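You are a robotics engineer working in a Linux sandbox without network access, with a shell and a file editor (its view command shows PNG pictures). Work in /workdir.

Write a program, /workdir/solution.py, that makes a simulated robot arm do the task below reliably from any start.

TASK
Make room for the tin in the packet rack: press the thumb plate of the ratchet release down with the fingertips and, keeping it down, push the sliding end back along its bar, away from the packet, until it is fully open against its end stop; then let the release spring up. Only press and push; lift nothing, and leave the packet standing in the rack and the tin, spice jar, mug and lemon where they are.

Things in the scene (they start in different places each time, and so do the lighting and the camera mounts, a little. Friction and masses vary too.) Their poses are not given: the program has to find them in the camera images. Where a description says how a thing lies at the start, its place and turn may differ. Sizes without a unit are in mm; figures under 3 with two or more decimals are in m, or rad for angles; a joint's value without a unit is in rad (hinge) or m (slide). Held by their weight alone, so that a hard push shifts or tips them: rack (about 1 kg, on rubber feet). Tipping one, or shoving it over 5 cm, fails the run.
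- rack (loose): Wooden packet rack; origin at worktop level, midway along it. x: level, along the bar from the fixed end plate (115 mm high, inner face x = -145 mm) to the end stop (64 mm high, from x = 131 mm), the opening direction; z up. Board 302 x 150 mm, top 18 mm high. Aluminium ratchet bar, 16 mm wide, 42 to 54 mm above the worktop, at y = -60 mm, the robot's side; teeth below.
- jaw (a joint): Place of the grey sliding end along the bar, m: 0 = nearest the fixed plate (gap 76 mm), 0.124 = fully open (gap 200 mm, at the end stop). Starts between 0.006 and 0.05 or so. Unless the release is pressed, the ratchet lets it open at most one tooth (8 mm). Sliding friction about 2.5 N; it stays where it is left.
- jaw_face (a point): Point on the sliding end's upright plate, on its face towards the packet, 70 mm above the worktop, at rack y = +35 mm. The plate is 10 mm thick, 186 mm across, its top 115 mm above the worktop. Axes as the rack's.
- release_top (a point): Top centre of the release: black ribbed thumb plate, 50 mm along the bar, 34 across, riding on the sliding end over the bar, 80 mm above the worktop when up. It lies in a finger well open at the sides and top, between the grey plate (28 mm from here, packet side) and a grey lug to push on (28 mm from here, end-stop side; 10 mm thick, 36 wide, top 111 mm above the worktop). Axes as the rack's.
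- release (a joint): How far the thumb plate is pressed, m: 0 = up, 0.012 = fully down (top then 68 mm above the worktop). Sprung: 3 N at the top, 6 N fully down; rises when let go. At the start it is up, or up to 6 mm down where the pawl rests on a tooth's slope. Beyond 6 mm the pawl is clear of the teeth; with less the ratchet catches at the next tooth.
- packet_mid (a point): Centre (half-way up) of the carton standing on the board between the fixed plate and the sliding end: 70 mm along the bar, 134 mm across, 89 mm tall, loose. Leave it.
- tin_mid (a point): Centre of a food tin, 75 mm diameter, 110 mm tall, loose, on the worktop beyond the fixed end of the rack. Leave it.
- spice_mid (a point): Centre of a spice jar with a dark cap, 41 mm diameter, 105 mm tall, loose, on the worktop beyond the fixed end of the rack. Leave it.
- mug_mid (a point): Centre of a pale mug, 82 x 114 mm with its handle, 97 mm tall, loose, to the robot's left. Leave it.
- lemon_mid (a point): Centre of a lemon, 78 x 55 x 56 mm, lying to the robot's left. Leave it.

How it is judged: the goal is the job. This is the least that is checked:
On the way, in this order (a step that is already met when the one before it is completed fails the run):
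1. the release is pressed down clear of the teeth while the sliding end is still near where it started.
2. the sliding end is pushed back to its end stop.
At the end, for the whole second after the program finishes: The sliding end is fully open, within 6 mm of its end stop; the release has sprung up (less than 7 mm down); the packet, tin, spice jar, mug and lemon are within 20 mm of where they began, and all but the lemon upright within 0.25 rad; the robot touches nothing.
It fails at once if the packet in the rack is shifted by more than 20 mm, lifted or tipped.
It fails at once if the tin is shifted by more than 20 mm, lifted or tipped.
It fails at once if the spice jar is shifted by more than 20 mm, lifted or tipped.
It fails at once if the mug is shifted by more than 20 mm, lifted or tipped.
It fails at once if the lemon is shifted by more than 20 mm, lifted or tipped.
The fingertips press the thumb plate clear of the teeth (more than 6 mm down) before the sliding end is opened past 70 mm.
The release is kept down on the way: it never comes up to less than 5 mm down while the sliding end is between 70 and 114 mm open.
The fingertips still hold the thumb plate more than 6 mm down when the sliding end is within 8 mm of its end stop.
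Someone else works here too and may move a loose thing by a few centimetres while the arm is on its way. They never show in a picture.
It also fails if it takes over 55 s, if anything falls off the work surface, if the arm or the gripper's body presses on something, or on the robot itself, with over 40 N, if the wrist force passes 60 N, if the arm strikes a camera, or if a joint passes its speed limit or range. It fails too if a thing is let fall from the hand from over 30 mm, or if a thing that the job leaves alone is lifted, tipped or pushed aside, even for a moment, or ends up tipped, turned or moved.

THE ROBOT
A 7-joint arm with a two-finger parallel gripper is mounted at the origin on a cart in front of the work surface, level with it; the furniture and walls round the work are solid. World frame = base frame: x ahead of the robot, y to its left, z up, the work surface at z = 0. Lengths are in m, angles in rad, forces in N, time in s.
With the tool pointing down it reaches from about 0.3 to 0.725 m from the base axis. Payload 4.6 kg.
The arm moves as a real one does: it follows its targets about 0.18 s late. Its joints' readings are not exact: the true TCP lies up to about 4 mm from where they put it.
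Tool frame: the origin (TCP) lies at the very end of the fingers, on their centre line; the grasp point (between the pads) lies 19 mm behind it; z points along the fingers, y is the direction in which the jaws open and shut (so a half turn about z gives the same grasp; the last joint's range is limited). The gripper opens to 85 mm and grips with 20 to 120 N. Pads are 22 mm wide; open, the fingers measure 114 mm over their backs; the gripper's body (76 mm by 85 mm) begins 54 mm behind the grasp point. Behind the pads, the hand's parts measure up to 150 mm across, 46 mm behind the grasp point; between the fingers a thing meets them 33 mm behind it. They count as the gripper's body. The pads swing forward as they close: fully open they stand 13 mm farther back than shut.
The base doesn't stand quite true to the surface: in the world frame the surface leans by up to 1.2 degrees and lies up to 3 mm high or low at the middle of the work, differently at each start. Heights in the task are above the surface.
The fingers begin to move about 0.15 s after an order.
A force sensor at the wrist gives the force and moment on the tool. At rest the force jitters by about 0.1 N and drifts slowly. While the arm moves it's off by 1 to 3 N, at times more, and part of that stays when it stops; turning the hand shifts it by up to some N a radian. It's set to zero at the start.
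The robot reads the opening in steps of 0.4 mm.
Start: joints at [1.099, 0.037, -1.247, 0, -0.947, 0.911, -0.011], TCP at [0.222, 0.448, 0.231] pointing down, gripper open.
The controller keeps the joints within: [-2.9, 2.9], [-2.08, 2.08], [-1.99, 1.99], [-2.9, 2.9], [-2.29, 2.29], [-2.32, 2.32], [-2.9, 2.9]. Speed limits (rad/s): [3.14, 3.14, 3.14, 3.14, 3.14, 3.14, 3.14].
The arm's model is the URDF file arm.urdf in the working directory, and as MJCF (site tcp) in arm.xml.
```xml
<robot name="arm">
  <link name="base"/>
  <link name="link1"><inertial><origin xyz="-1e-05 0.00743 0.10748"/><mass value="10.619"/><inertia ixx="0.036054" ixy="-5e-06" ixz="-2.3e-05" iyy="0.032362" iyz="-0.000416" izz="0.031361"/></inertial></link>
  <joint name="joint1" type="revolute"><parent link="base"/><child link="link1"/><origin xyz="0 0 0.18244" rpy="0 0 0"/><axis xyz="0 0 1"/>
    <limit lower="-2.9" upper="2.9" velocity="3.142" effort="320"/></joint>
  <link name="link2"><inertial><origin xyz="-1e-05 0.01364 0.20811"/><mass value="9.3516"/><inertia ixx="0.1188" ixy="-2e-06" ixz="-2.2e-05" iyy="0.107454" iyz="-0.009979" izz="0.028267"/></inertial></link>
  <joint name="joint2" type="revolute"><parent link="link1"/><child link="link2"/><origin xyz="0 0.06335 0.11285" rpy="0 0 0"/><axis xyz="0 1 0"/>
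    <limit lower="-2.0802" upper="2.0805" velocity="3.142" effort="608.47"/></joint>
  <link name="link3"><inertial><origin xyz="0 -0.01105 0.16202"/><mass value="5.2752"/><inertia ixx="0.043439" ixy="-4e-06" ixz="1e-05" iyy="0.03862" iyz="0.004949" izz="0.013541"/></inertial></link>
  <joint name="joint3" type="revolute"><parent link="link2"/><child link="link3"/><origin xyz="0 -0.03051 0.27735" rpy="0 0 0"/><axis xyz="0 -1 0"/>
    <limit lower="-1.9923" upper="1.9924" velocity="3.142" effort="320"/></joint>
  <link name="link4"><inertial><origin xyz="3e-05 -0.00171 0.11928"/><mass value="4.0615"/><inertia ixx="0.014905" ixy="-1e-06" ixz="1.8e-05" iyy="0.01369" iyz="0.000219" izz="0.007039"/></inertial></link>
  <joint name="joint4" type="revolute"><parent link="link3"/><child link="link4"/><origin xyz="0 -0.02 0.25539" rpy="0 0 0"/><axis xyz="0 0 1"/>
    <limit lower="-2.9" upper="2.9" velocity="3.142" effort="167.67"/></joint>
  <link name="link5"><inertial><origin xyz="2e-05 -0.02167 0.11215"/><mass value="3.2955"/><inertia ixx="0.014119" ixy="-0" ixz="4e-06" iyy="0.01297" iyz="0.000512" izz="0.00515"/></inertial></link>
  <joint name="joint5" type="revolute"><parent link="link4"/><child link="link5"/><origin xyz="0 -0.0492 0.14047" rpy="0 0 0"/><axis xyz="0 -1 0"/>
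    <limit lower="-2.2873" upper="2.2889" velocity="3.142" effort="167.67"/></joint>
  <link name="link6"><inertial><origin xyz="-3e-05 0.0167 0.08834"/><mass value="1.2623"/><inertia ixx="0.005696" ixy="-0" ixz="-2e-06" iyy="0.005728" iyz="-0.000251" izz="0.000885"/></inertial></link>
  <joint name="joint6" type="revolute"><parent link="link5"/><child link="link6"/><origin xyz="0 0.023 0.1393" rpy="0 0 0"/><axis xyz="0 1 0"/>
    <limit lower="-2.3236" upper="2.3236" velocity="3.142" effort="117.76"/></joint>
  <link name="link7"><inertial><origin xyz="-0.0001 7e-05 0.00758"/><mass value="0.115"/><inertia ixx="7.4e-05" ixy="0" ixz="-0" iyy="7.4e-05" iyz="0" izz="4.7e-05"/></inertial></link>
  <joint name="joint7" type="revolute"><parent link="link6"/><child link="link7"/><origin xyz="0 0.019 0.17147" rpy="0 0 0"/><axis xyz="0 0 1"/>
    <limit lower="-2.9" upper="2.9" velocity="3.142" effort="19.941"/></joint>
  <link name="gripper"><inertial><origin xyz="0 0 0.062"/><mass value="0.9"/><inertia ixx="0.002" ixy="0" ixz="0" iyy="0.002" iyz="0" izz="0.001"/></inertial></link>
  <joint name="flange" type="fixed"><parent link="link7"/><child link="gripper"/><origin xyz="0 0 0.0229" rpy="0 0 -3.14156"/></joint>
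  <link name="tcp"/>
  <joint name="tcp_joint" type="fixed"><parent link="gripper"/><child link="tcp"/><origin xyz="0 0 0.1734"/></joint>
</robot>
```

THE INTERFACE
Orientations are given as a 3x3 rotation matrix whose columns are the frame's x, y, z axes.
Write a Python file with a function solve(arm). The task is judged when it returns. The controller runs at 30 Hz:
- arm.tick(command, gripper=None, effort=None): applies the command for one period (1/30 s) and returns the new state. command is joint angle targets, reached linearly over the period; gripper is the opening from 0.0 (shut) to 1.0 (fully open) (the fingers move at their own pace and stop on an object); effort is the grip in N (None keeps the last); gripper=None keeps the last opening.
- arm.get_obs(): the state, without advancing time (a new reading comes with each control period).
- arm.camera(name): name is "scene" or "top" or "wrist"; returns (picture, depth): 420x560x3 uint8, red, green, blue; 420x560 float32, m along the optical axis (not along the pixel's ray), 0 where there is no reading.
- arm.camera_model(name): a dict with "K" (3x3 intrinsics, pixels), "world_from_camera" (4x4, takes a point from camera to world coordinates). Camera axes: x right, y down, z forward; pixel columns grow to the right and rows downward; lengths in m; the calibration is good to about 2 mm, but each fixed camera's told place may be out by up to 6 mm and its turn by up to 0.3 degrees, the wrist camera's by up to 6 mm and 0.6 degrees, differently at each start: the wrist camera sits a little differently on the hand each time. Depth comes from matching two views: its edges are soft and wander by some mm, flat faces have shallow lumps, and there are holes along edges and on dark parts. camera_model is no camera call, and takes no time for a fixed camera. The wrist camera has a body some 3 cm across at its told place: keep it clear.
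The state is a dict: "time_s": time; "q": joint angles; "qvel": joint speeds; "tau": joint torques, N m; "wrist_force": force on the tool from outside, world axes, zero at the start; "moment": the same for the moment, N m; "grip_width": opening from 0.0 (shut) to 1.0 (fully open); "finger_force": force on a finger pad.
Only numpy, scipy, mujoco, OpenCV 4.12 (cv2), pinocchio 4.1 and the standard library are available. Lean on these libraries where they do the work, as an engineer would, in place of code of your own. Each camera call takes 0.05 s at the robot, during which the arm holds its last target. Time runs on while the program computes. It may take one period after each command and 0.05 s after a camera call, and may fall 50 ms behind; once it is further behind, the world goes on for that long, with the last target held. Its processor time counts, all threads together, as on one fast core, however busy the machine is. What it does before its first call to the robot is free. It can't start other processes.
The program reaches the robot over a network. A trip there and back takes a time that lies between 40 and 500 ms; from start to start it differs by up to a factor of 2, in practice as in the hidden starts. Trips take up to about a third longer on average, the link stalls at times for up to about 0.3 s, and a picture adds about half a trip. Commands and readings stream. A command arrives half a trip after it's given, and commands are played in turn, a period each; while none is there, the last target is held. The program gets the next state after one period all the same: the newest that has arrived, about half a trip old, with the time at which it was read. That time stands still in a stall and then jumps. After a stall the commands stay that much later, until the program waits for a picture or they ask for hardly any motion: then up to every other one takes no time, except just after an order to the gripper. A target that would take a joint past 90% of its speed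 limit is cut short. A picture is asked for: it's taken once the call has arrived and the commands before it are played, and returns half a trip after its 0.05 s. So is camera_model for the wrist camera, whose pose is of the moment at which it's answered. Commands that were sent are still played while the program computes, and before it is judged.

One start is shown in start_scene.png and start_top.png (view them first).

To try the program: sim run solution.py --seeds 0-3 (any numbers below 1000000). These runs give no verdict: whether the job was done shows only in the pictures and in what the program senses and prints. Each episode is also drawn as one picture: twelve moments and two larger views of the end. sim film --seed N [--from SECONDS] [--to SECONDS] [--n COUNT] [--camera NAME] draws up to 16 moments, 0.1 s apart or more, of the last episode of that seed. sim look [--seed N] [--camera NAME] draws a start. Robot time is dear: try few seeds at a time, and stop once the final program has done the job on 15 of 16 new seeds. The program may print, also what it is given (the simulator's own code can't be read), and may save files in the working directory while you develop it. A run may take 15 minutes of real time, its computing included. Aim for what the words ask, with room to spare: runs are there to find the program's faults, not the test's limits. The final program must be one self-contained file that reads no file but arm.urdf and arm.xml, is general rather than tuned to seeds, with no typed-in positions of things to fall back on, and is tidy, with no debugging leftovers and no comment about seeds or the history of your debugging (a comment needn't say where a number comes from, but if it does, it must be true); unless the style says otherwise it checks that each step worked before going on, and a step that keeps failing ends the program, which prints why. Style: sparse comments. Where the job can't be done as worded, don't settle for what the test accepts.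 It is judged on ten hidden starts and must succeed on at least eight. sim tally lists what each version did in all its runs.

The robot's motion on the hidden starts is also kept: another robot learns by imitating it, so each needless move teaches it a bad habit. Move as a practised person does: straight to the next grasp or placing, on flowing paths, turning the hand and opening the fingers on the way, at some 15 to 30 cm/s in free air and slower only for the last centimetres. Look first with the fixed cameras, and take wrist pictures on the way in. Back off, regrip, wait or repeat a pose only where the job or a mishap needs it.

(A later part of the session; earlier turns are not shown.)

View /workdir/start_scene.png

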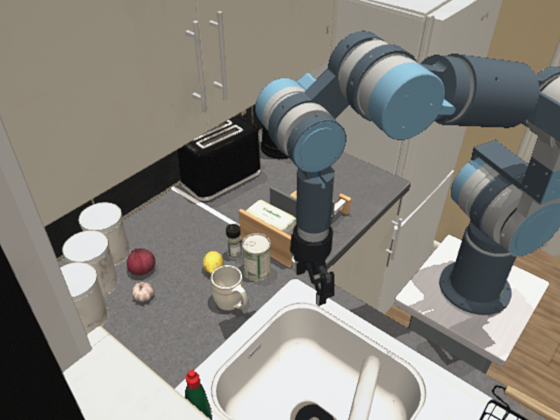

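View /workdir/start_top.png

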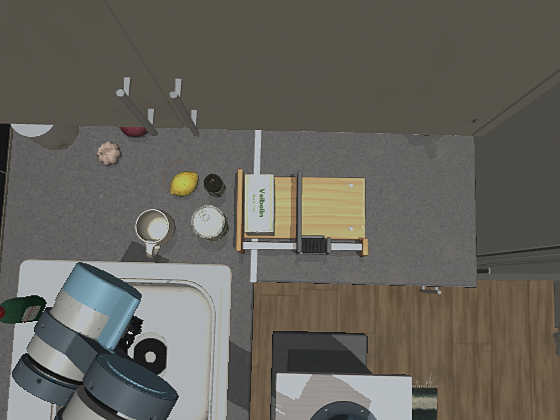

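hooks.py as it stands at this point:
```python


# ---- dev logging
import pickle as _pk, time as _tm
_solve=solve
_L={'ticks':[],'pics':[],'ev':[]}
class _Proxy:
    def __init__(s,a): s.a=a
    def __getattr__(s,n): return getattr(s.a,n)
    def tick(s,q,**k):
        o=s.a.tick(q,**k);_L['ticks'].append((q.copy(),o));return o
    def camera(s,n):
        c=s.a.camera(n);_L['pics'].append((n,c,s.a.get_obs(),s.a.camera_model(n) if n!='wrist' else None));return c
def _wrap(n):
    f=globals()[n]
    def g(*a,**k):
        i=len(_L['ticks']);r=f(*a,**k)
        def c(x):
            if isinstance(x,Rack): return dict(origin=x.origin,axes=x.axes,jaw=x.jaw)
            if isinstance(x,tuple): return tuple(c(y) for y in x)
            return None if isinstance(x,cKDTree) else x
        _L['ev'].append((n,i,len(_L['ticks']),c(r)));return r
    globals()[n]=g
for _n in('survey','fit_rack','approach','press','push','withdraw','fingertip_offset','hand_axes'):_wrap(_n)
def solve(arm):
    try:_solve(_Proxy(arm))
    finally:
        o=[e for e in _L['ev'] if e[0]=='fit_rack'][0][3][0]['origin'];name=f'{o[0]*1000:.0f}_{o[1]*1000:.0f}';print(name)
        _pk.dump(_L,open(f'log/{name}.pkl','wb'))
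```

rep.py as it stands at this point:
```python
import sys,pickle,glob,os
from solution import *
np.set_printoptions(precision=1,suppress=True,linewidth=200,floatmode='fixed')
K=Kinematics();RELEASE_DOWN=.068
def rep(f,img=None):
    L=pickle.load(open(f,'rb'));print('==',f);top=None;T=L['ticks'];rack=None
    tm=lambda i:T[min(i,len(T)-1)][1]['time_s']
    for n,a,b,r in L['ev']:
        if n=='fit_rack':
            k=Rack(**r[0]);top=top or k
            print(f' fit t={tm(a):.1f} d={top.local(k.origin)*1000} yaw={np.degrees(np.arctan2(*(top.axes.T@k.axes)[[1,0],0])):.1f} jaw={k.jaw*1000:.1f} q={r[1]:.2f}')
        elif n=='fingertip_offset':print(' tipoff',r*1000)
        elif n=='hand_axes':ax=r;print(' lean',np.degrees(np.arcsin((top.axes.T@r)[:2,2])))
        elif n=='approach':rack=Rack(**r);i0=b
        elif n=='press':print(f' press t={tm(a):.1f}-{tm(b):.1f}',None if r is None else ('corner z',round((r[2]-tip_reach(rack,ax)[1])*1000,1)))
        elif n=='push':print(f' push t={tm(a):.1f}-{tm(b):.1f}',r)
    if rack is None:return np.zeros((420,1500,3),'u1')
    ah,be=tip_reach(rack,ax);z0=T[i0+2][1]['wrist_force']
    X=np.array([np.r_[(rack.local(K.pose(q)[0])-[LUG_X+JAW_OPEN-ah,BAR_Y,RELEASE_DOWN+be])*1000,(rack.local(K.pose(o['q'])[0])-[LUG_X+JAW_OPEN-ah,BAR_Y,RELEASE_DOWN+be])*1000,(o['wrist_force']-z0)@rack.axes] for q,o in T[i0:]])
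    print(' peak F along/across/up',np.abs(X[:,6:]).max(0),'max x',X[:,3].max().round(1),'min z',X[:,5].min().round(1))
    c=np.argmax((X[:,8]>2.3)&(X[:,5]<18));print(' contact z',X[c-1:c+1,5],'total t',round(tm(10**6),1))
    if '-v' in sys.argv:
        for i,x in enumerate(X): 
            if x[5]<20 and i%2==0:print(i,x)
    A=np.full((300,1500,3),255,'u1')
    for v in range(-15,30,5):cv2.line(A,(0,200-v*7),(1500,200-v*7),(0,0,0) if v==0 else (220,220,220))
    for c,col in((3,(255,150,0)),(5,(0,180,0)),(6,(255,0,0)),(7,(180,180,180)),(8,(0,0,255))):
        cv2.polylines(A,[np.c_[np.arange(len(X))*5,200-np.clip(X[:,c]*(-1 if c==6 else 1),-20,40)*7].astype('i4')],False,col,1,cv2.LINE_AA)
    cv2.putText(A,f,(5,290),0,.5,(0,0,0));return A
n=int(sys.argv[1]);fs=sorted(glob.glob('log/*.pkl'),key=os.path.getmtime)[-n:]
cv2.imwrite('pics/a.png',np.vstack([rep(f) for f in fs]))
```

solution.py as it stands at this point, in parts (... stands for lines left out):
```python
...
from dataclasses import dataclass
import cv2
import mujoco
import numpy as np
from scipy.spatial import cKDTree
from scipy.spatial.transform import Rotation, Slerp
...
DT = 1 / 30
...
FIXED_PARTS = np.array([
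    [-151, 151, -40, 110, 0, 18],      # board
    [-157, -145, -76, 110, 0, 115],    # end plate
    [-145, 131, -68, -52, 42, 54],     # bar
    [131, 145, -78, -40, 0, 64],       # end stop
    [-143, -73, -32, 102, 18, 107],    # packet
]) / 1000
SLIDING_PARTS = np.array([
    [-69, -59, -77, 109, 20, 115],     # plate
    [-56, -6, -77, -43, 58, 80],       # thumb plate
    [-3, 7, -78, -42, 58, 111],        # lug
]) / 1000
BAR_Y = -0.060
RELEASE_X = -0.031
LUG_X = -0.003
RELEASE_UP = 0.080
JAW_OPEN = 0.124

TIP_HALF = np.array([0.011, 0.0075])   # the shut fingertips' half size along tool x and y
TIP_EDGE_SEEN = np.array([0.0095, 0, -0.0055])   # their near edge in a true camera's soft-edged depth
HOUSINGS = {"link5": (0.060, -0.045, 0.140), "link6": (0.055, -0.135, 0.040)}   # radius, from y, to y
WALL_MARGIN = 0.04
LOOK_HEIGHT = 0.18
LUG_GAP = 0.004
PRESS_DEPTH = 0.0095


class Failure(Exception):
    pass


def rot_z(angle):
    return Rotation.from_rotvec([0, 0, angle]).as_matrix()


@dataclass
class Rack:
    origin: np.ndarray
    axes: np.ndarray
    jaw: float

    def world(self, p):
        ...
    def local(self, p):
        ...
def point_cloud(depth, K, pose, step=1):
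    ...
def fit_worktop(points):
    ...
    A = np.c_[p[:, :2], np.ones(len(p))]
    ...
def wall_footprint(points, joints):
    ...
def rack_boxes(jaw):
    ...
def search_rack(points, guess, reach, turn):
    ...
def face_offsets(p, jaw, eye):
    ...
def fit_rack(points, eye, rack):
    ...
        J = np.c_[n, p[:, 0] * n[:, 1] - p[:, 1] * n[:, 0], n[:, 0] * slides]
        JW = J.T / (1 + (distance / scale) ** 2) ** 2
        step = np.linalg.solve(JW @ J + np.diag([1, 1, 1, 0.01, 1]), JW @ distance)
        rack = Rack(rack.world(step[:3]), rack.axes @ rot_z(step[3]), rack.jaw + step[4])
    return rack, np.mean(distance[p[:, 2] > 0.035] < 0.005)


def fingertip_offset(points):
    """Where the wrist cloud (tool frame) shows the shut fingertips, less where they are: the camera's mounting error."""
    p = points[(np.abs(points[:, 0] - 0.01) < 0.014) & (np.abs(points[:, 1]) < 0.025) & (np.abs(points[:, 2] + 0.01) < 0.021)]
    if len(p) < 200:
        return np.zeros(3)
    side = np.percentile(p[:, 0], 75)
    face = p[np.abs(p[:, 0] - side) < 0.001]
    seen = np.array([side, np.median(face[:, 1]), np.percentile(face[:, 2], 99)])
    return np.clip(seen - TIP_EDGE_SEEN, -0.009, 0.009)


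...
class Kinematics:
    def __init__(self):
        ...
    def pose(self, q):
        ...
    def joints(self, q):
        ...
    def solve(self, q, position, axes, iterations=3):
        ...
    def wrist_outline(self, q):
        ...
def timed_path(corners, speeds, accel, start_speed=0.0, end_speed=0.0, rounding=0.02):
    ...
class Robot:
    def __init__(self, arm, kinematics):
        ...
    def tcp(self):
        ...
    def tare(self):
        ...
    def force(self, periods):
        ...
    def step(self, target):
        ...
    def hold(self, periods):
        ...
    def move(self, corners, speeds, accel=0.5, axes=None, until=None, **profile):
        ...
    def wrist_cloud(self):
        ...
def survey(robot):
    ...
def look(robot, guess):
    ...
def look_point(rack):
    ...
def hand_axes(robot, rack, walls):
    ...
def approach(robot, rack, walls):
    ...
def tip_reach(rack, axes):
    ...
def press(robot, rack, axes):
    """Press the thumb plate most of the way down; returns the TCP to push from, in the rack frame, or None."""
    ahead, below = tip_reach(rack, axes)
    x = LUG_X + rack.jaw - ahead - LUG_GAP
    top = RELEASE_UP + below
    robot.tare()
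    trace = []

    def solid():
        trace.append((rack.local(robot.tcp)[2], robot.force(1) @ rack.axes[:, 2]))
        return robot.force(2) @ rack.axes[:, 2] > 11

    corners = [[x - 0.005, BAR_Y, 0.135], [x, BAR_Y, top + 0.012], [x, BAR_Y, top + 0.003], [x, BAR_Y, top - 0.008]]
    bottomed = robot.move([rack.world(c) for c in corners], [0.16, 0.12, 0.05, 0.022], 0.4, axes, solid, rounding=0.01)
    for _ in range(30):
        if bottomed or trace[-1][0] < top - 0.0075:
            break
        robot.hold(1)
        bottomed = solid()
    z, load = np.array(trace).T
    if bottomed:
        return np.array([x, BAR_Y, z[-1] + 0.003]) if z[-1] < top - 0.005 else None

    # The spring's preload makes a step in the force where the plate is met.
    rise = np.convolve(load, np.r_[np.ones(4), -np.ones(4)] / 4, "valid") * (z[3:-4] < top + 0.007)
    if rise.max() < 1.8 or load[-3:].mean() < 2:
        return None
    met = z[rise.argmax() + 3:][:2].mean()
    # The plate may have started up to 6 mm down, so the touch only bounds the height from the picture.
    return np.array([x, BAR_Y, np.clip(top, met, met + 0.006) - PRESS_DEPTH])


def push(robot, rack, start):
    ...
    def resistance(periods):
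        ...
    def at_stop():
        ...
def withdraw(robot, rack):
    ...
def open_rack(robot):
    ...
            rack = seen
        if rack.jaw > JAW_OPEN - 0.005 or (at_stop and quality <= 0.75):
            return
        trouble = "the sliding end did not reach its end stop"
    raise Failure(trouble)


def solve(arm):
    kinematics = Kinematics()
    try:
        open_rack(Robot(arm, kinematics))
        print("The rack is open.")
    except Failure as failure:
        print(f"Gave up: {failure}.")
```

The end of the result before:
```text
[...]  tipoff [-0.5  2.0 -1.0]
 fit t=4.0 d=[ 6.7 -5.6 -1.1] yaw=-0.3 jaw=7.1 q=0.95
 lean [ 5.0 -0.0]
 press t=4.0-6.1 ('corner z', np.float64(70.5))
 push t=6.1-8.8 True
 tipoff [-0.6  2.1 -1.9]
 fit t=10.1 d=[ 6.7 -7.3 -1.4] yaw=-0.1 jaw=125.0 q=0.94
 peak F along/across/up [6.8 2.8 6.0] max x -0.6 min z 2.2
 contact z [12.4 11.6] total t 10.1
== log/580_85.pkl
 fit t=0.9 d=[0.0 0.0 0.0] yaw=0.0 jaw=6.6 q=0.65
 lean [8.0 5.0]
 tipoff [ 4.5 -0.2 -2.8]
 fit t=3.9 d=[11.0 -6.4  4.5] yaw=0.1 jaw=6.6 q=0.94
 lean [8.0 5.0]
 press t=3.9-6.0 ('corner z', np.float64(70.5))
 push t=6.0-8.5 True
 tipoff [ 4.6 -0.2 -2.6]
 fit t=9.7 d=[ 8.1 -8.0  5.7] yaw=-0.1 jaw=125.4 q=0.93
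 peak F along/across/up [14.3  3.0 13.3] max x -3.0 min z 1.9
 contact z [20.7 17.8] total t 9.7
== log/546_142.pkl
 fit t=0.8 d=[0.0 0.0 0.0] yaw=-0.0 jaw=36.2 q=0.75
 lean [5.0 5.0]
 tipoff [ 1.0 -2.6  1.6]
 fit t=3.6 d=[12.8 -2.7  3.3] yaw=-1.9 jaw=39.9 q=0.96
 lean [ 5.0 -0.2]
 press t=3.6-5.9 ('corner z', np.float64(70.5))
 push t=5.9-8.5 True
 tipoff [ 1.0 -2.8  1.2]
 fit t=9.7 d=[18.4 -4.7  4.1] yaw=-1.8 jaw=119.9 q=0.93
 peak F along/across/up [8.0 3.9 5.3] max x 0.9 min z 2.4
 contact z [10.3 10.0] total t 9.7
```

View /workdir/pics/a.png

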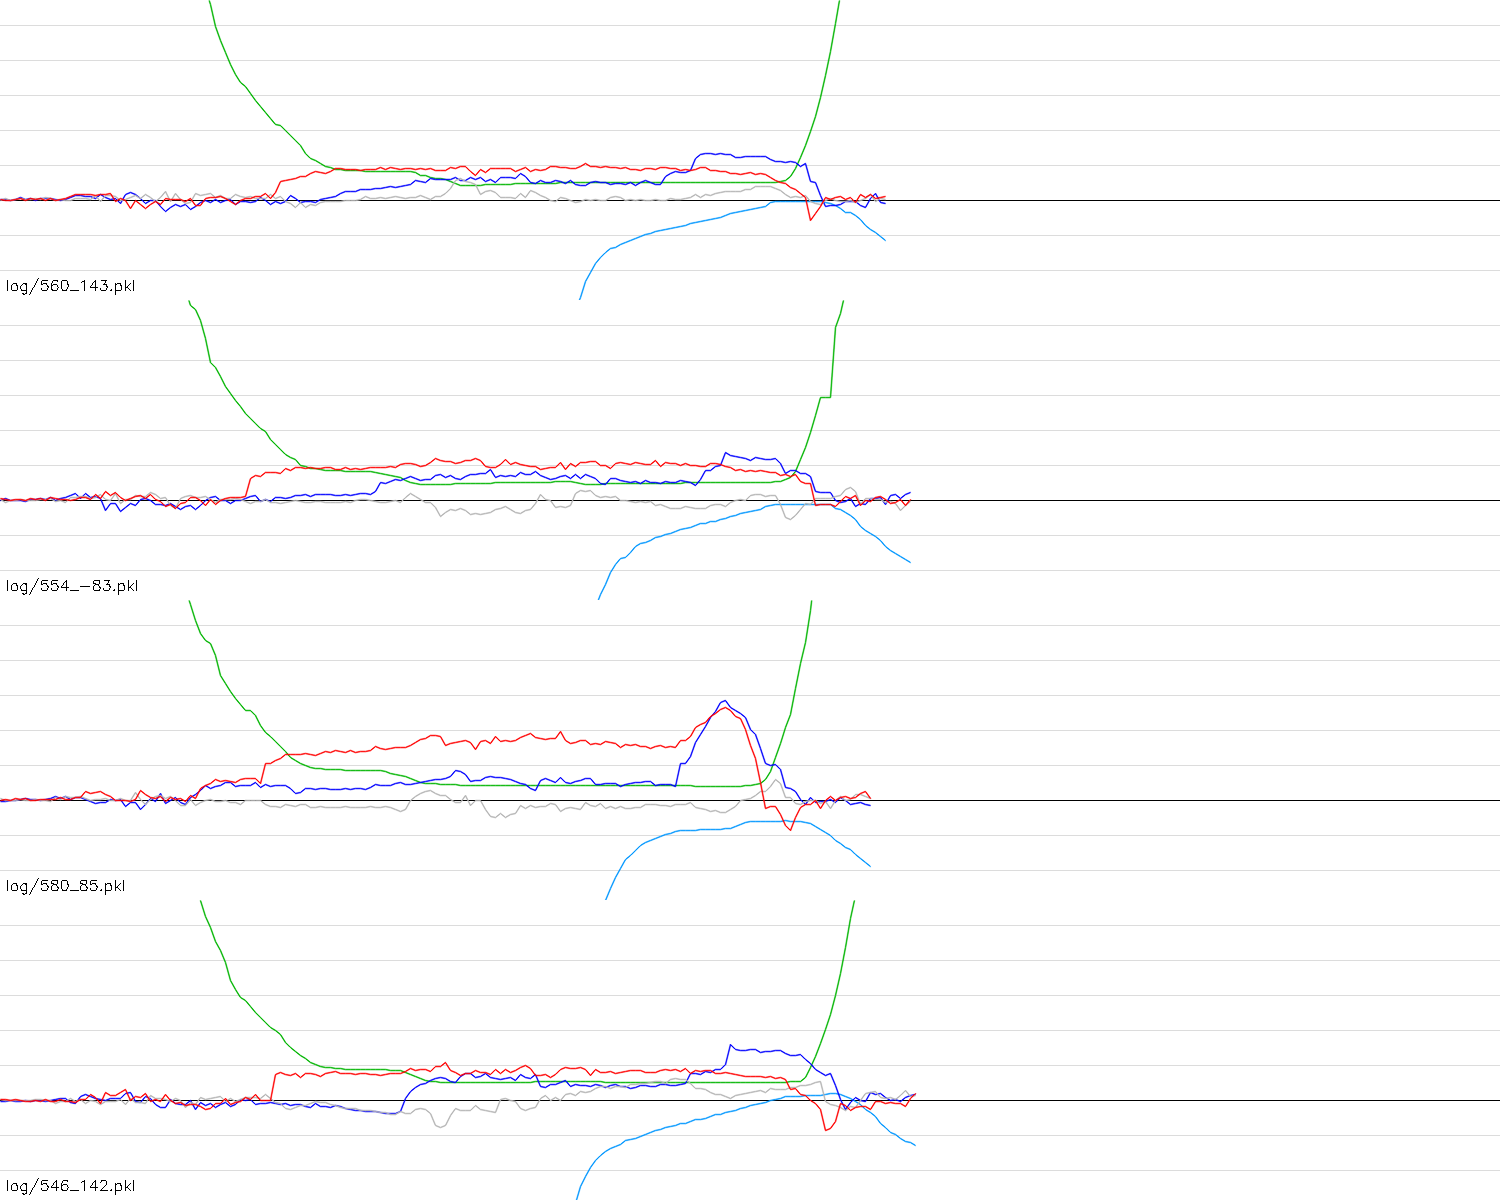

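```bash
cd /workdir; cat > t6.py <<'E'
from solution import *
import pickle,glob,os,sys
np.set_printoptions(precision=1,suppress=True,linewidth=200,floatmode='fixed')
HE=np.array([[0.0009,-0.9644,-0.2645,0.0684],[1,0.0006,0.0013,-0.0151],[-0.0011,-0.2645,0.9644,-0.1428],[0,0,0,1]])
Kw=np.array([[307.203,0,278.907],[0,307.203,207.374],[0,0,1]]);K=Kinematics();ims=[]
for f in sorted(glob.glob('log/*.pkl'),key=os.path.getmtime):
    L=pickle.load(open(f,'rb'));fits=[e[3][0] for e in L['ev'] if e[0]=='fit_rack'][1:];offs=[e[3] for e in L['ev'] if e[0]=='fingertip_offset']
    row=[]
    for (n,(im,dep),ob,_),r,off in zip(L['pics'][1:],fits,offs):
        r=Rack(**r);p,R=K.pose(ob['q']);t=point_cloud(dep,Kw,HE)-off;t=t[t[:,2]>.015];l=r.local(p+t@R.T)
        def med(x0,x1,y0,y1,z):
            k=(l[:,0]>x0)&(l[:,0]<x1)&(l[:,1]>y0)&(l[:,1]<y1)&(abs(l[:,2]-z)<.009);return k.sum(),round(float(np.median(l[k,2])-z)*1000,1) if k.sum() else None
        j=r.jaw;print(f,round(j*1000,1),'thumb',med(-.052+j,-.01+j,-.072,-.048,.078+.002),'bar',med(-.13+j,-.08+j,-.064,-.056,.054),'board',med(-.03+j,.02+j,-.02,.02,.018),'table',med(-.1+j,j,-.11,-.09,0))
        row.append(im[100:330,200:420,::-1])
    ims.append(np.vstack(row[:2]))
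cv2.imwrite('pics/a.png',cv2.resize(np.hstack(ims[-6:]),None,fx=1.4,fy=1.4))
E
python t6.py
```

View /workdir/pics/a.png

```text
log/538_171.pkl 47.9 thumb (np.int64(748), 1.1) bar (np.int64(585), -0.3) board (np.int64(1243), 1.0) table (np.int64(1718), 0.1)
log/538_171.pkl 127.6 thumb (np.int64(1583), -1.7) bar (np.int64(765), 0.4) board (np.int64(2010), 1.5) table (np.int64(2126), 0.8)
log/495_153.pkl 15.9 thumb (np.int64(1089), 0.3) bar (np.int64(585), -0.7) board (np.int64(1542), 0.6) table (np.int64(1720), -0.7)
log/495_153.pkl 124.4 thumb (np.int64(1465), -2.7) bar (np.int64(760), -0.2) board (np.int64(1992), 1.0) table (np.int64(1784), -0.4)
log/560_143.pkl 47.0 thumb (np.int64(1099), 0.8) bar (np.int64(609), -0.1) board (np.int64(1476), 0.4) table (np.int64(1847), -0.1)
log/560_143.pkl 125.8 thumb (np.int64(1331), -0.9) bar (np.int64(686), 0.5) board (np.int64(1727), 0.6) table (np.int64(2034), 0.6)
log/554_-83.pkl 7.1 thumb (np.int64(1263), 1.1) bar (np.int64(620), 0.2) board (np.int64(1665), 0.4) table (np.int64(1813), 0.5)
log/554_-83.pkl 125.0 thumb (np.int64(1384), -0.3) bar (np.int64(665), 0.9) board (np.int64(1806), 0.7) table (np.int64(1937), 1.1)
log/580_85.pkl 6.6 thumb (np.int64(1135), 0.8) bar (np.int64(682), 0.2) board (np.int64(1507), 0.5) table (np.int64(2004), 0.6)
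log/580_85.pkl 125.4 thumb (np.int64(1393), -0.5) bar (np.int64(765), 0.9) board (np.int64(1756), 0.6) table (np.int64(2133), 1.3)
log/546_142.pkl 39.9 thumb (np.int64(1030), 0.4) bar (np.int64(575), -0.0) board (np.int64(1164), 0.1) table (np.int64(1781), -0.7)
log/546_142.pkl 119.9 thumb (np.int64(1286), -1.5) bar (np.int64(676), 0.1) board (np.int64(1762), 0.3) table (np.int64(1913), -0.3)
```

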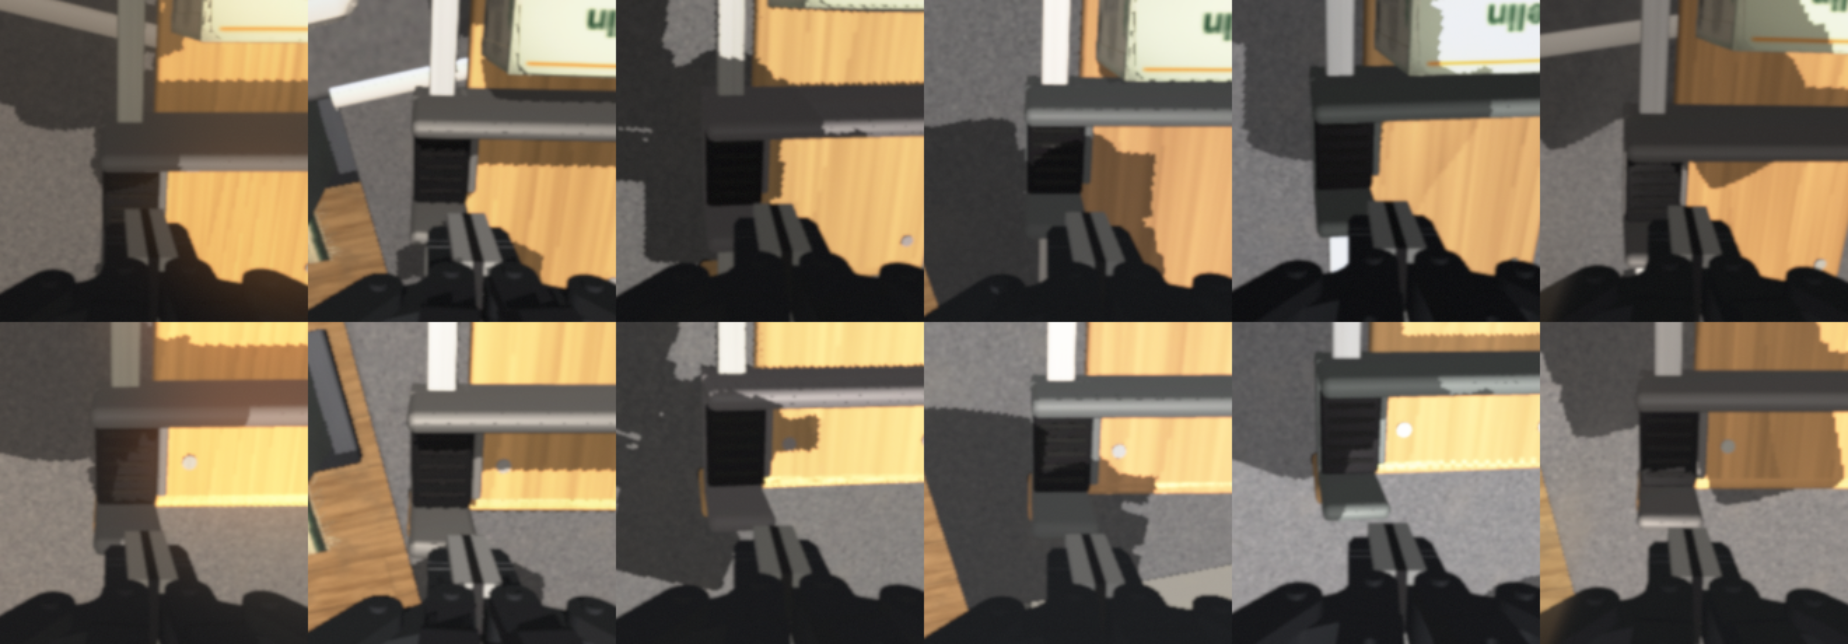

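```bash
cd /workdir; python - <<'E'
s=open('solution.py').read()
s=s.replace("[0.0095, 0, -0.0055]","[0.011, 0, -0.005]").replace("LUG_GAP = 0.004","LUG_GAP = 0.008")
s=s.replace("    jaw: float\n","    jaw: float\n    sunk: float = 0.0   # how far the release is down\n")
s=s.replace('''def fingertip_offset(''','''def release_depth(points, rack):
    p = rack.local(points) - [RELEASE_X + rack.jaw, BAR_Y, RELEASE_UP]
    z = p[(np.abs(p + [0, 0, 0.004]) < [0.021, 0.012, 0.01]).all(1), 2]
    return max(0.0, -np.median(z)) if len(z) > 30 else 0.0


def fingertip_offset(''')
a=s.index("def look(");b=s.index("def solve(arm")
s=s[:a]+'''def look(robot, guess, search=True):
    """The rack as the wrist camera sees it, or None."""
    points, eye = robot.wrist_cloud()
    rack, quality = fit_rack(points, eye, search_rack(points, guess, 0.08, 0.35) if search else guess)
    rack.sunk = release_depth(points, rack)
    return rack if quality > 0.75 else None


def look_point(rack):
    return rack.world([RELEASE_X + 0.6 * min(rack.jaw, 0.06), BAR_Y, LOOK_HEIGHT])


def hand_axes(rack, lean):
    """Jaws across the bar, camera on the packet's side, wrist leaning towards the packet and the robot."""
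    tilt = Rotation.from_euler("yx", [-lean[0], lean[1]], degrees=True)
    return rack.axes @ tilt.as_matrix() @ np.diag([-1, 1, -1])


def choose_lean(robot, rack, walls, present=None):
    """The present lean, or else the least, that keeps the wrist's housings off the furniture."""
    ends = [rack.world([LUG_X + jaw - TIP_HALF[0], BAR_Y, RELEASE_UP]) for jaw in (rack.jaw, JAW_OPEN)]
    q, clearance = robot.q, {}
    for lean in sorted(LEANS, key=lambda lean: (lean != present, np.hypot(2 * (lean[0] - 5), lean[1]))):
        outline = []
        for end in ends:
            q = robot.kin.solve(q, end, hand_axes(rack, lean), 8)
            outline.append(robot.kin.wrist_outline(q))
        clearance[lean] = walls.query(np.vstack(outline)[:, :2])[0].min()
        if clearance[lean] > WALL_MARGIN - 0.01 * (lean == present):
            return lean
    lean = max(clearance, key=clearance.get)
    if clearance[lean] < 0.018:
        raise Failure("the rack stands too near the furniture for the wrist")
    return lean


def approach(robot, rack, walls, lean=None):
    """Go above the release and find the rack again from there, as it may have been moved."""
    for _ in range(3):
        lean = choose_lean(robot, rack, walls, lean)
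        robot.move([look_point(rack)], [0.28], axes=hand_axes(rack, lean))
        seen = look(robot, rack)
        if seen and np.linalg.norm(look_point(seen) - robot.target) < 0.06:
            return seen, choose_lean(robot, seen, walls, lean)
        if not seen:
            robot.move([robot.target + [0, 0, 0.06]], [0.2])
            seen = look(robot, rack)
        rack = seen or rack
    raise Failure("the wrist camera does not show the rack")


def tip_reach(rack, axes):
    """How far the fingertips' corners stand out from the TCP along the bar and downwards."""
    reach = np.abs(rack.axes.T @ axes)[:, :2] @ TIP_HALF
    return reach[0], reach[2]


def press(robot, rack, axes):
    """Press the thumb plate clear of the teeth; returns the TCP to push from, in the rack frame, or None."""
    ahead, below = tip_reach(rack, axes)
    x = LUG_X + rack.jaw - ahead - LUG_GAP
    top = RELEASE_UP + below
    robot.tare()
    trace = []

    def solid():
        trace.append((rack.local(robot.tcp)[2], robot.force(1) @ rack.axes[:, 2]))
        return robot.force(2) @ rack.axes[:, 2] > 12

    # The arm is too stiff to bottom the plate gently, so it stops short of that.
    corners = [[x - 0.004, BAR_Y, 0.14]] + [[x, BAR_Y, top + dz] for dz in (0.012, 0.003, -0.009)]
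    blocked = robot.move([rack.world(c) for c in corners], [0.16, 0.12, 0.05, 0.022], 0.4, axes, solid, rounding=0.015)
    for _ in range(30):
        if blocked or trace[-1][0] < top - 0.008:
            break
        robot.hold(1)
        blocked = solid()
    z, load = np.array(trace).T
    if blocked:
        return np.array([x, BAR_Y, z[-1] + 0.003]) if z[-1] < top - 0.005 else None

    # The spring's preload makes a step in the force where the plate is met.
    rise = np.convolve(load, np.r_[np.ones(4), -np.ones(4)] / 4, "valid") * (z[3:-4] < top + 0.005)
    if rise.max() < 1.5 or load[-3:].mean() < 2:
        return None
    met = z[rise.argmax() + 3:][:2].mean()
    return np.array([x, BAR_Y, np.clip(met + rack.sunk, top - 0.003, top + 0.003) - PRESS_DEPTH])


def push(robot, rack, start):
    """Slide along the bar, release held down; True if the end stop was felt where it should be."""
    stop = start + [JAW_OPEN - rack.jaw, 0, 0]
    near = stop - [0.003, 0, 0]

    def resistance(periods):
        return -robot.force(periods) @ rack.axes[:, 0]

    corners, speeds = [rack.world(start + [0.002, 0, 0]), rack.world(near)], [0.02, 0.1]
    while robot.move(corners, speeds, 0.2, until=lambda: resistance(8) > 6, end_speed=CREEP, rounding=0.002):
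        robot.hold(20)
        if resistance(8) > 5:
            return False
        if rack.local(robot.target)[0] > near[0] - 0.001:
            break
        corners, speeds = corners[-1:], speeds[-1:]

    sliding = resistance(8)

    def at_stop():
        nonlocal sliding
        if rack.local(robot.tcp)[0] < stop[0] - 0.002:
            sliding = resistance(8)
            return False
        return resistance(3) > sliding + 1.2

    # The fingertips drag the plate or slip on to the lug, so the stop may come anywhere within LUG_GAP.
    beyond = rack.world(stop + [LUG_GAP + 0.005, 0, 0])
    return robot.move([beyond], [CREEP], until=at_stop, start_speed=CREEP, end_speed=CREEP)


def withdraw(robot, rack):
    """Ease off the lug and rise out of the well, which lets the release spring up."""
    x, y, z = rack.local(robot.target)
    corners = [[x - 0.0008, y, z + 0.001], [x - 0.001, y, z + 0.014], [x - 0.01, y, LOOK_HEIGHT]]
    robot.move([rack.world(c) for c in corners], [0.04, 0.08, 0.2], rounding=0.001)


def open_rack(robot):
    rack, walls = survey(robot)
    rack, lean = approach(robot, rack, walls)
    for _ in range(3):
        start = press(robot, rack, hand_axes(rack, lean))
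        felt_stop = start is not None and push(robot, rack, start)
        withdraw(robot, rack)
        seen = look(robot, rack, search=False) if start is not None else None
        if seen is None:
            trouble = "the thumb plate was not felt where it should be" if start is None else "the rack was lost from view"
            rack, lean = approach(robot, rack, walls, lean)
            if felt_stop and rack.jaw > JAW_OPEN - 0.005:
                return
            continue
        # The fixed end is out of view here, so the earlier pose is the better reference unless the rack slid.
        slid = rack.local(seen.origin)[0]
        if slid < 0.01:
            seen = Rack(seen.world([-slid, 0, 0]), seen.axes, seen.jaw + slid, seen.sunk)
        rack = seen
        if rack.jaw < JAW_OPEN - (0.004 if felt_stop else 0.002):
            trouble = "the sliding end did not reach its end stop"
        elif rack.sunk > 0.007:
            trouble = "the release did not spring up"
        else:
            return
        rack.jaw = min(rack.jaw, JAW_OPEN - 0.006)
    raise Failure(trouble)


'''+s[b:]
s=s.replace("LOOK_HEIGHT = 0.18","LEANS = [(along, across) for along in (5, 8, 11, 14) for across in (0, 5, 10, 15, 20)]   # degrees\nLOOK_HEIGHT = 0.18").replace("PRESS_DEPTH = 0.0095","PRESS_DEPTH = 0.0095\nCREEP = 0.006")
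open('solution.py','w').write(s)
h=open('hooks.py').read().replace("'hand_axes')","'choose_lean','release_depth')");open('hooks.py','w').write(h)
r=open('rep.py').read()
r=r.replace("elif n=='hand_axes':ax=r;print(' lean',np.degrees(np.arcsin((top.axes.T@r)[:2,2])))","elif n=='choose_lean':lean=r\n        elif n=='release_depth':print('   sunk',round(r*1000,1))")
r=r.replace("rack=Rack(**r);i0=b","rack=Rack(**r[0]);i0=b;ax=hand_axes(rack,lean)").replace("print(' tipoff',r*1000)","off=r")
r=r.replace("    if '-v'","""    _,(im,dep),ob,m=L['pics'][0];W=wall_footprint(point_cloud(dep,m['K'],m['world_from_camera']),K.joints(ob['q']))
    print(' lean',lean,'tipoff',off*1000,'clearance',round(min(W.query(K.wrist_outline(o['q'])[:,:2])[0].min() for q,o in T[::3]),3))
    if '-v'""")
open('rep.py','w').write(r)
E
cat solution.py hooks.py > dev.py; sim run dev.py --seeds 11,14,21,23 | grep -v drawn; python rep.py 4
```

View /workdir/pics/a.png

```text
seed 11: ran (11.87 s, 0.47 s of it while the program computed)
  peaks (forces smoothed over 0.04 s; joint_speed as a share of its limit): {'wrist_N': 6.63, 'joint_speed': 0.24}
  printed:
    The rack is open.
    482_-105
seed 14: ran (12.47 s, 0.58 s of it while the program computed)
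  peaks (forces smoothed over 0.04 s; joint_speed as a share of its limit): {'wrist_N': 6.77, 'joint_speed': 0.43}
  printed:
    The rack is open.
    513_-132
seed 21: ran (12.96 s, 0.38 s of it while the program computed)
  peaks (forces smoothed over 0.04 s; joint_speed as a share of its limit): {'wrist_N': 7.14, 'joint_speed': 0.33}
  printed:
    The rack is open.
    496_-153
seed 23: ran (11.87 s, 0.59 s of it while the program computed)
  peaks (forces smoothed over 0.04 s; joint_speed as a share of its limit): {'wrist_N': 6.88, 'joint_speed': 0.2}
  printed:
    The rack is open.
    572_30
4 run
== log/482_-105.pkl
 fit t=0.7 d=[0.0 0.0 0.0] yaw=0.0 jaw=18.6 q=0.72
 fit t=3.7 d=[ 1.2  6.5 -1.8] yaw=-0.1 jaw=21.9 q=0.95
   sunk 0.8
 press t=3.7-6.1 ('corner z', np.float64(69.2))
 push t=6.1-8.6 True
 fit t=9.8 d=[ 1.9  5.7 -1.6] yaw=-0.2 jaw=122.5 q=0.95
   sunk 1.9
 peak F along/across/up [4.5 3.5 5.6] max x -5.2 min z 1.0
 contact z [10.6  9.2] total t 9.8
 lean (5, 5) tipoff [-3.6  2.0  0.4] clearance 0.053
== log/513_-132.pkl
 fit t=0.8 d=[0.0 0.0 0.0] yaw=0.0 jaw=30.6 q=0.77
 fit t=4.3 d=[10.4 -1.1 -4.7] yaw=-0.4 jaw=31.2 q=0.96
   sunk 0.0
 press t=4.3-6.6 ('corner z', np.float64(69.7))
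 push t=6.6-9.3 True
 fit t=10.5 d=[ 6.4 -0.9 -4.0] yaw=-0.4 jaw=125.5 q=0.95
   sunk 1.2
 peak F along/across/up [5.1 4.2 5.7] max x -3.7 min z 1.1
 contact z [10.8 10.1] total t 10.5
 lean (11, 20) tipoff [-1.5  1.8 -0.9] clearance 0.049
== log/572_30.pkl
 fit t=0.8 d=[0.0 0.0 0.0] yaw=0.0 jaw=51.2 q=0.66
 fit t=3.9 d=[ 3.3 -0.6 -2.1] yaw=0.3 jaw=46.6 q=0.92
   sunk 0.0
 press t=3.9-6.0 ('corner z', np.float64(69.4))
 push t=6.0-8.5 True
 fit t=9.7 d=[ 3.8 -2.2 -0.4] yaw=0.1 jaw=122.2 q=0.95
   sunk 1.1
 peak F along/across/up [5.7 2.8 5.2] max x -4.5 min z 1.3
 contact z [10.8 10.2] total t 9.7
 lean (5, 5) tipoff [-0.1  0.7 -5.8] clearance 0.045
== log/496_-153.pkl
 fit t=0.9 d=[0.0 0.0 0.0] yaw=0.0 jaw=7.0 q=0.76
 fit t=4.6 d=[ 7.9 -7.0 -0.6] yaw=0.1 jaw=6.7 q=0.94
   sunk 0.0
 press t=4.6-6.9 ('corner z', np.float64(69.9))
 push t=6.9-9.7 True
 fit t=10.9 d=[-1.4 -9.4  1.6] yaw=-0.0 jaw=130.7 q=0.94
   sunk 1.0
 peak F along/across/up [5.6 2.3 5.8] max x -4.7 min z 1.4
 contact z [11.7 11.1] total t 10.9
 lean (5, 15) tipoff [ 3.0  0.5 -1.8] clearance 0.066
```

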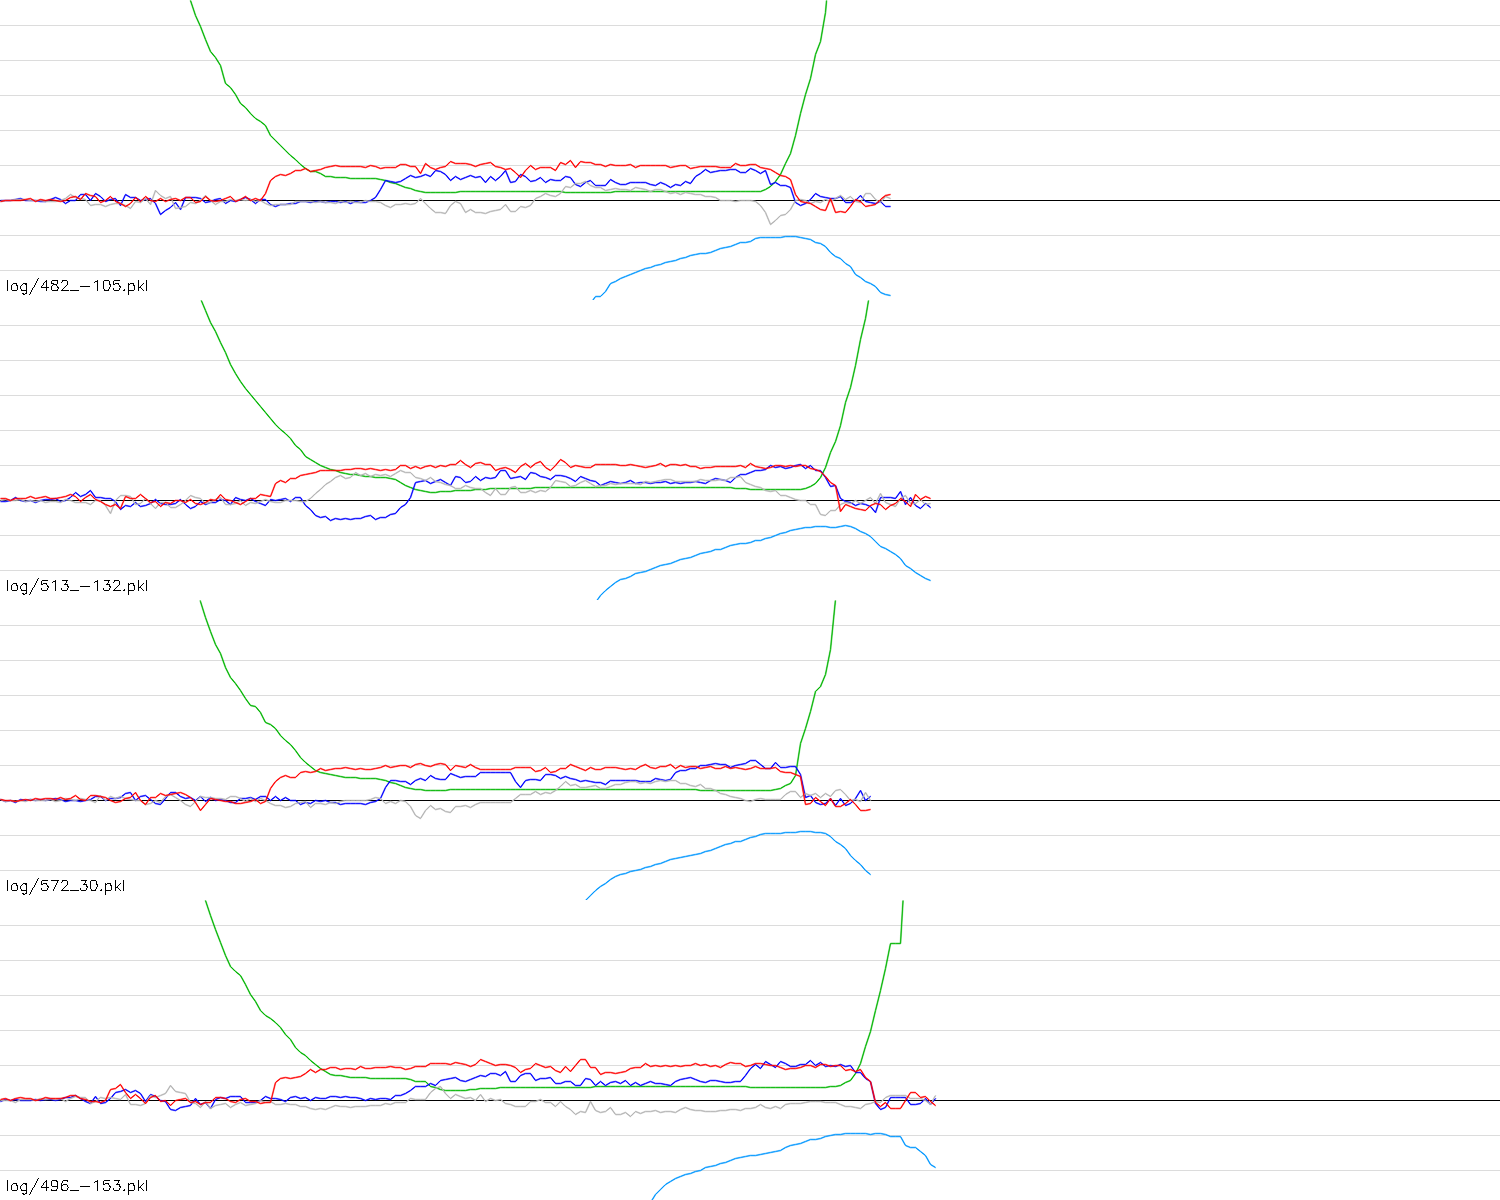

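```bash
cd /workdir; python - <<'E'
s=open('solution.py').read()
s=s.replace("[0.011, 0, -0.005]","[0.011, 0, -0.004]").replace("(0.012, 0.003, -0.009)","(0.012, 0.003, -0.0085)").replace("top - 0.008:","top - 0.0075:")
s=s.replace("LOOK_HEIGHT = 0.18","LOOK_HEIGHT = 0.21\nCLEAR_HEIGHT = 0.18").replace("[x - 0.01, y, LOOK_HEIGHT]","[x - 0.01, y, CLEAR_HEIGHT]")
s=s.replace('''def look_point(rack):
    return rack.world([RELEASE_X + 0.6 * min(rack.jaw, 0.06), BAR_Y, LOOK_HEIGHT])
''','''def look_point(rack, lean):
    """Above the release, but no farther along than keeps the fixed end in the wrist camera's view."""
    return rack.world([min(RELEASE_X + rack.jaw - 0.01, 0.002 - 0.0035 * lean[0]), BAR_Y, LOOK_HEIGHT])
''')
s=s.replace("[look_point(rack)]","[look_point(rack, lean)]")
s=s.replace('''        if seen and np.linalg.norm(look_point(seen) - robot.target) < 0.06:
            return seen, choose_lean(robot, seen, walls, lean)
        if not seen:
''','''        if seen:
            off = (robot.target - look_point(seen, lean)) @ seen.axes
            if off[0] < 0.025 and np.linalg.norm(off) < 0.06:
                return seen, choose_lean(robot, seen, walls, lean)
        else:
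''')
s=s.replace("if slid < 0.01:","if felt_stop or slid < 0.01:")
s=s.replace("[0.16, 0.12, 0.05, 0.022]","[0.2, 0.13, 0.05, 0.022]")
open('solution.py','w').write(s)
E
cat > pert.py <<'E'
_sv=survey
def survey(robot):
    r,w=_sv(robot);k=int(abs(r.origin[1])*1e4)%2
    d,a=[([.04,.0,0],.15),([-.025,.025*np.sign(.52-r.origin[0]),0],-.15)][_K]
    print('perturb',d,a)
    return Rack(r.world(d),r.axes@rot_z(a),r.jaw),w
E
for k in 0 1; do (cat solution.py; echo "_K=$k"; cat pert.py hooks.py) > dev.py; sim run dev.py --seeds $((30+k)) | grep -v drawn; done; python rep.py 2
```

View /workdir/pics/a.png

```text
seed 30: ran (13.15 s, 0.42 s of it while the program computed)
  peaks (forces smoothed over 0.04 s; joint_speed as a share of its limit): {'wrist_N': 6.56, 'joint_speed': 0.28}
  printed:
    perturb [0.04, 0.0, 0] 0.15
    The rack is open.
    526_-63
1 run
seed 31: ran (12.47 s, 0.54 s of it while the program computed)
  peaks (forces smoothed over 0.04 s; joint_speed as a share of its limit): {'wrist_N': 6.92, 'joint_speed': 0.25}
  printed:
    perturb [-0.025, np.float64(-0.025), 0] -0.15
    The rack is open.
    583_-79
1 run
== log/526_-63.pkl
 fit t=0.7 d=[0.0 0.0 0.0] yaw=0.0 jaw=20.9 q=0.72
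 fit t=4.0 d=[-0.5  1.6  3.3] yaw=0.2 jaw=22.1 q=0.92
   sunk 0.0
 fit t=5.3 d=[-2.8  0.7  4.0] yaw=0.0 jaw=22.7 q=0.94
   sunk 0.0
 press t=5.3-7.5 ('corner z', np.float64(69.7))
 push t=7.5-10.1 True
 fit t=11.3 d=[-5.5  0.7  4.2] yaw=0.2 jaw=127.2 q=0.94
   sunk 1.1
 peak F along/across/up [5.0 3.7 6.3] max x -4.7 min z 1.6
 contact z [11.5 11.0] total t 11.3
 lean (8, 5) tipoff [-2.1  0.3  1.1] clearance 0.101
== log/583_-79.pkl
 fit t=0.8 d=[0.0 0.0 0.0] yaw=0.0 jaw=29.7 q=0.76
 fit t=3.9 d=[ 5.1 -7.2 -3.2] yaw=-0.6 jaw=32.1 q=0.94
   sunk 0.0
 press t=3.9-6.3 ('corner z', np.float64(71.3))
 push t=6.3-9.2 True
 fit t=10.4 d=[10.7 -8.0 -1.9] yaw=-0.6 jaw=116.5 q=0.94
   sunk 1.1
 peak F along/across/up [5.1 4.3 6.4] max x -3.2 min z 2.8
 contact z [13.9 13.1] total t 10.4
 lean (5, 0) tipoff [ 4.0  4.7 -2.7] clearance 0.035
```

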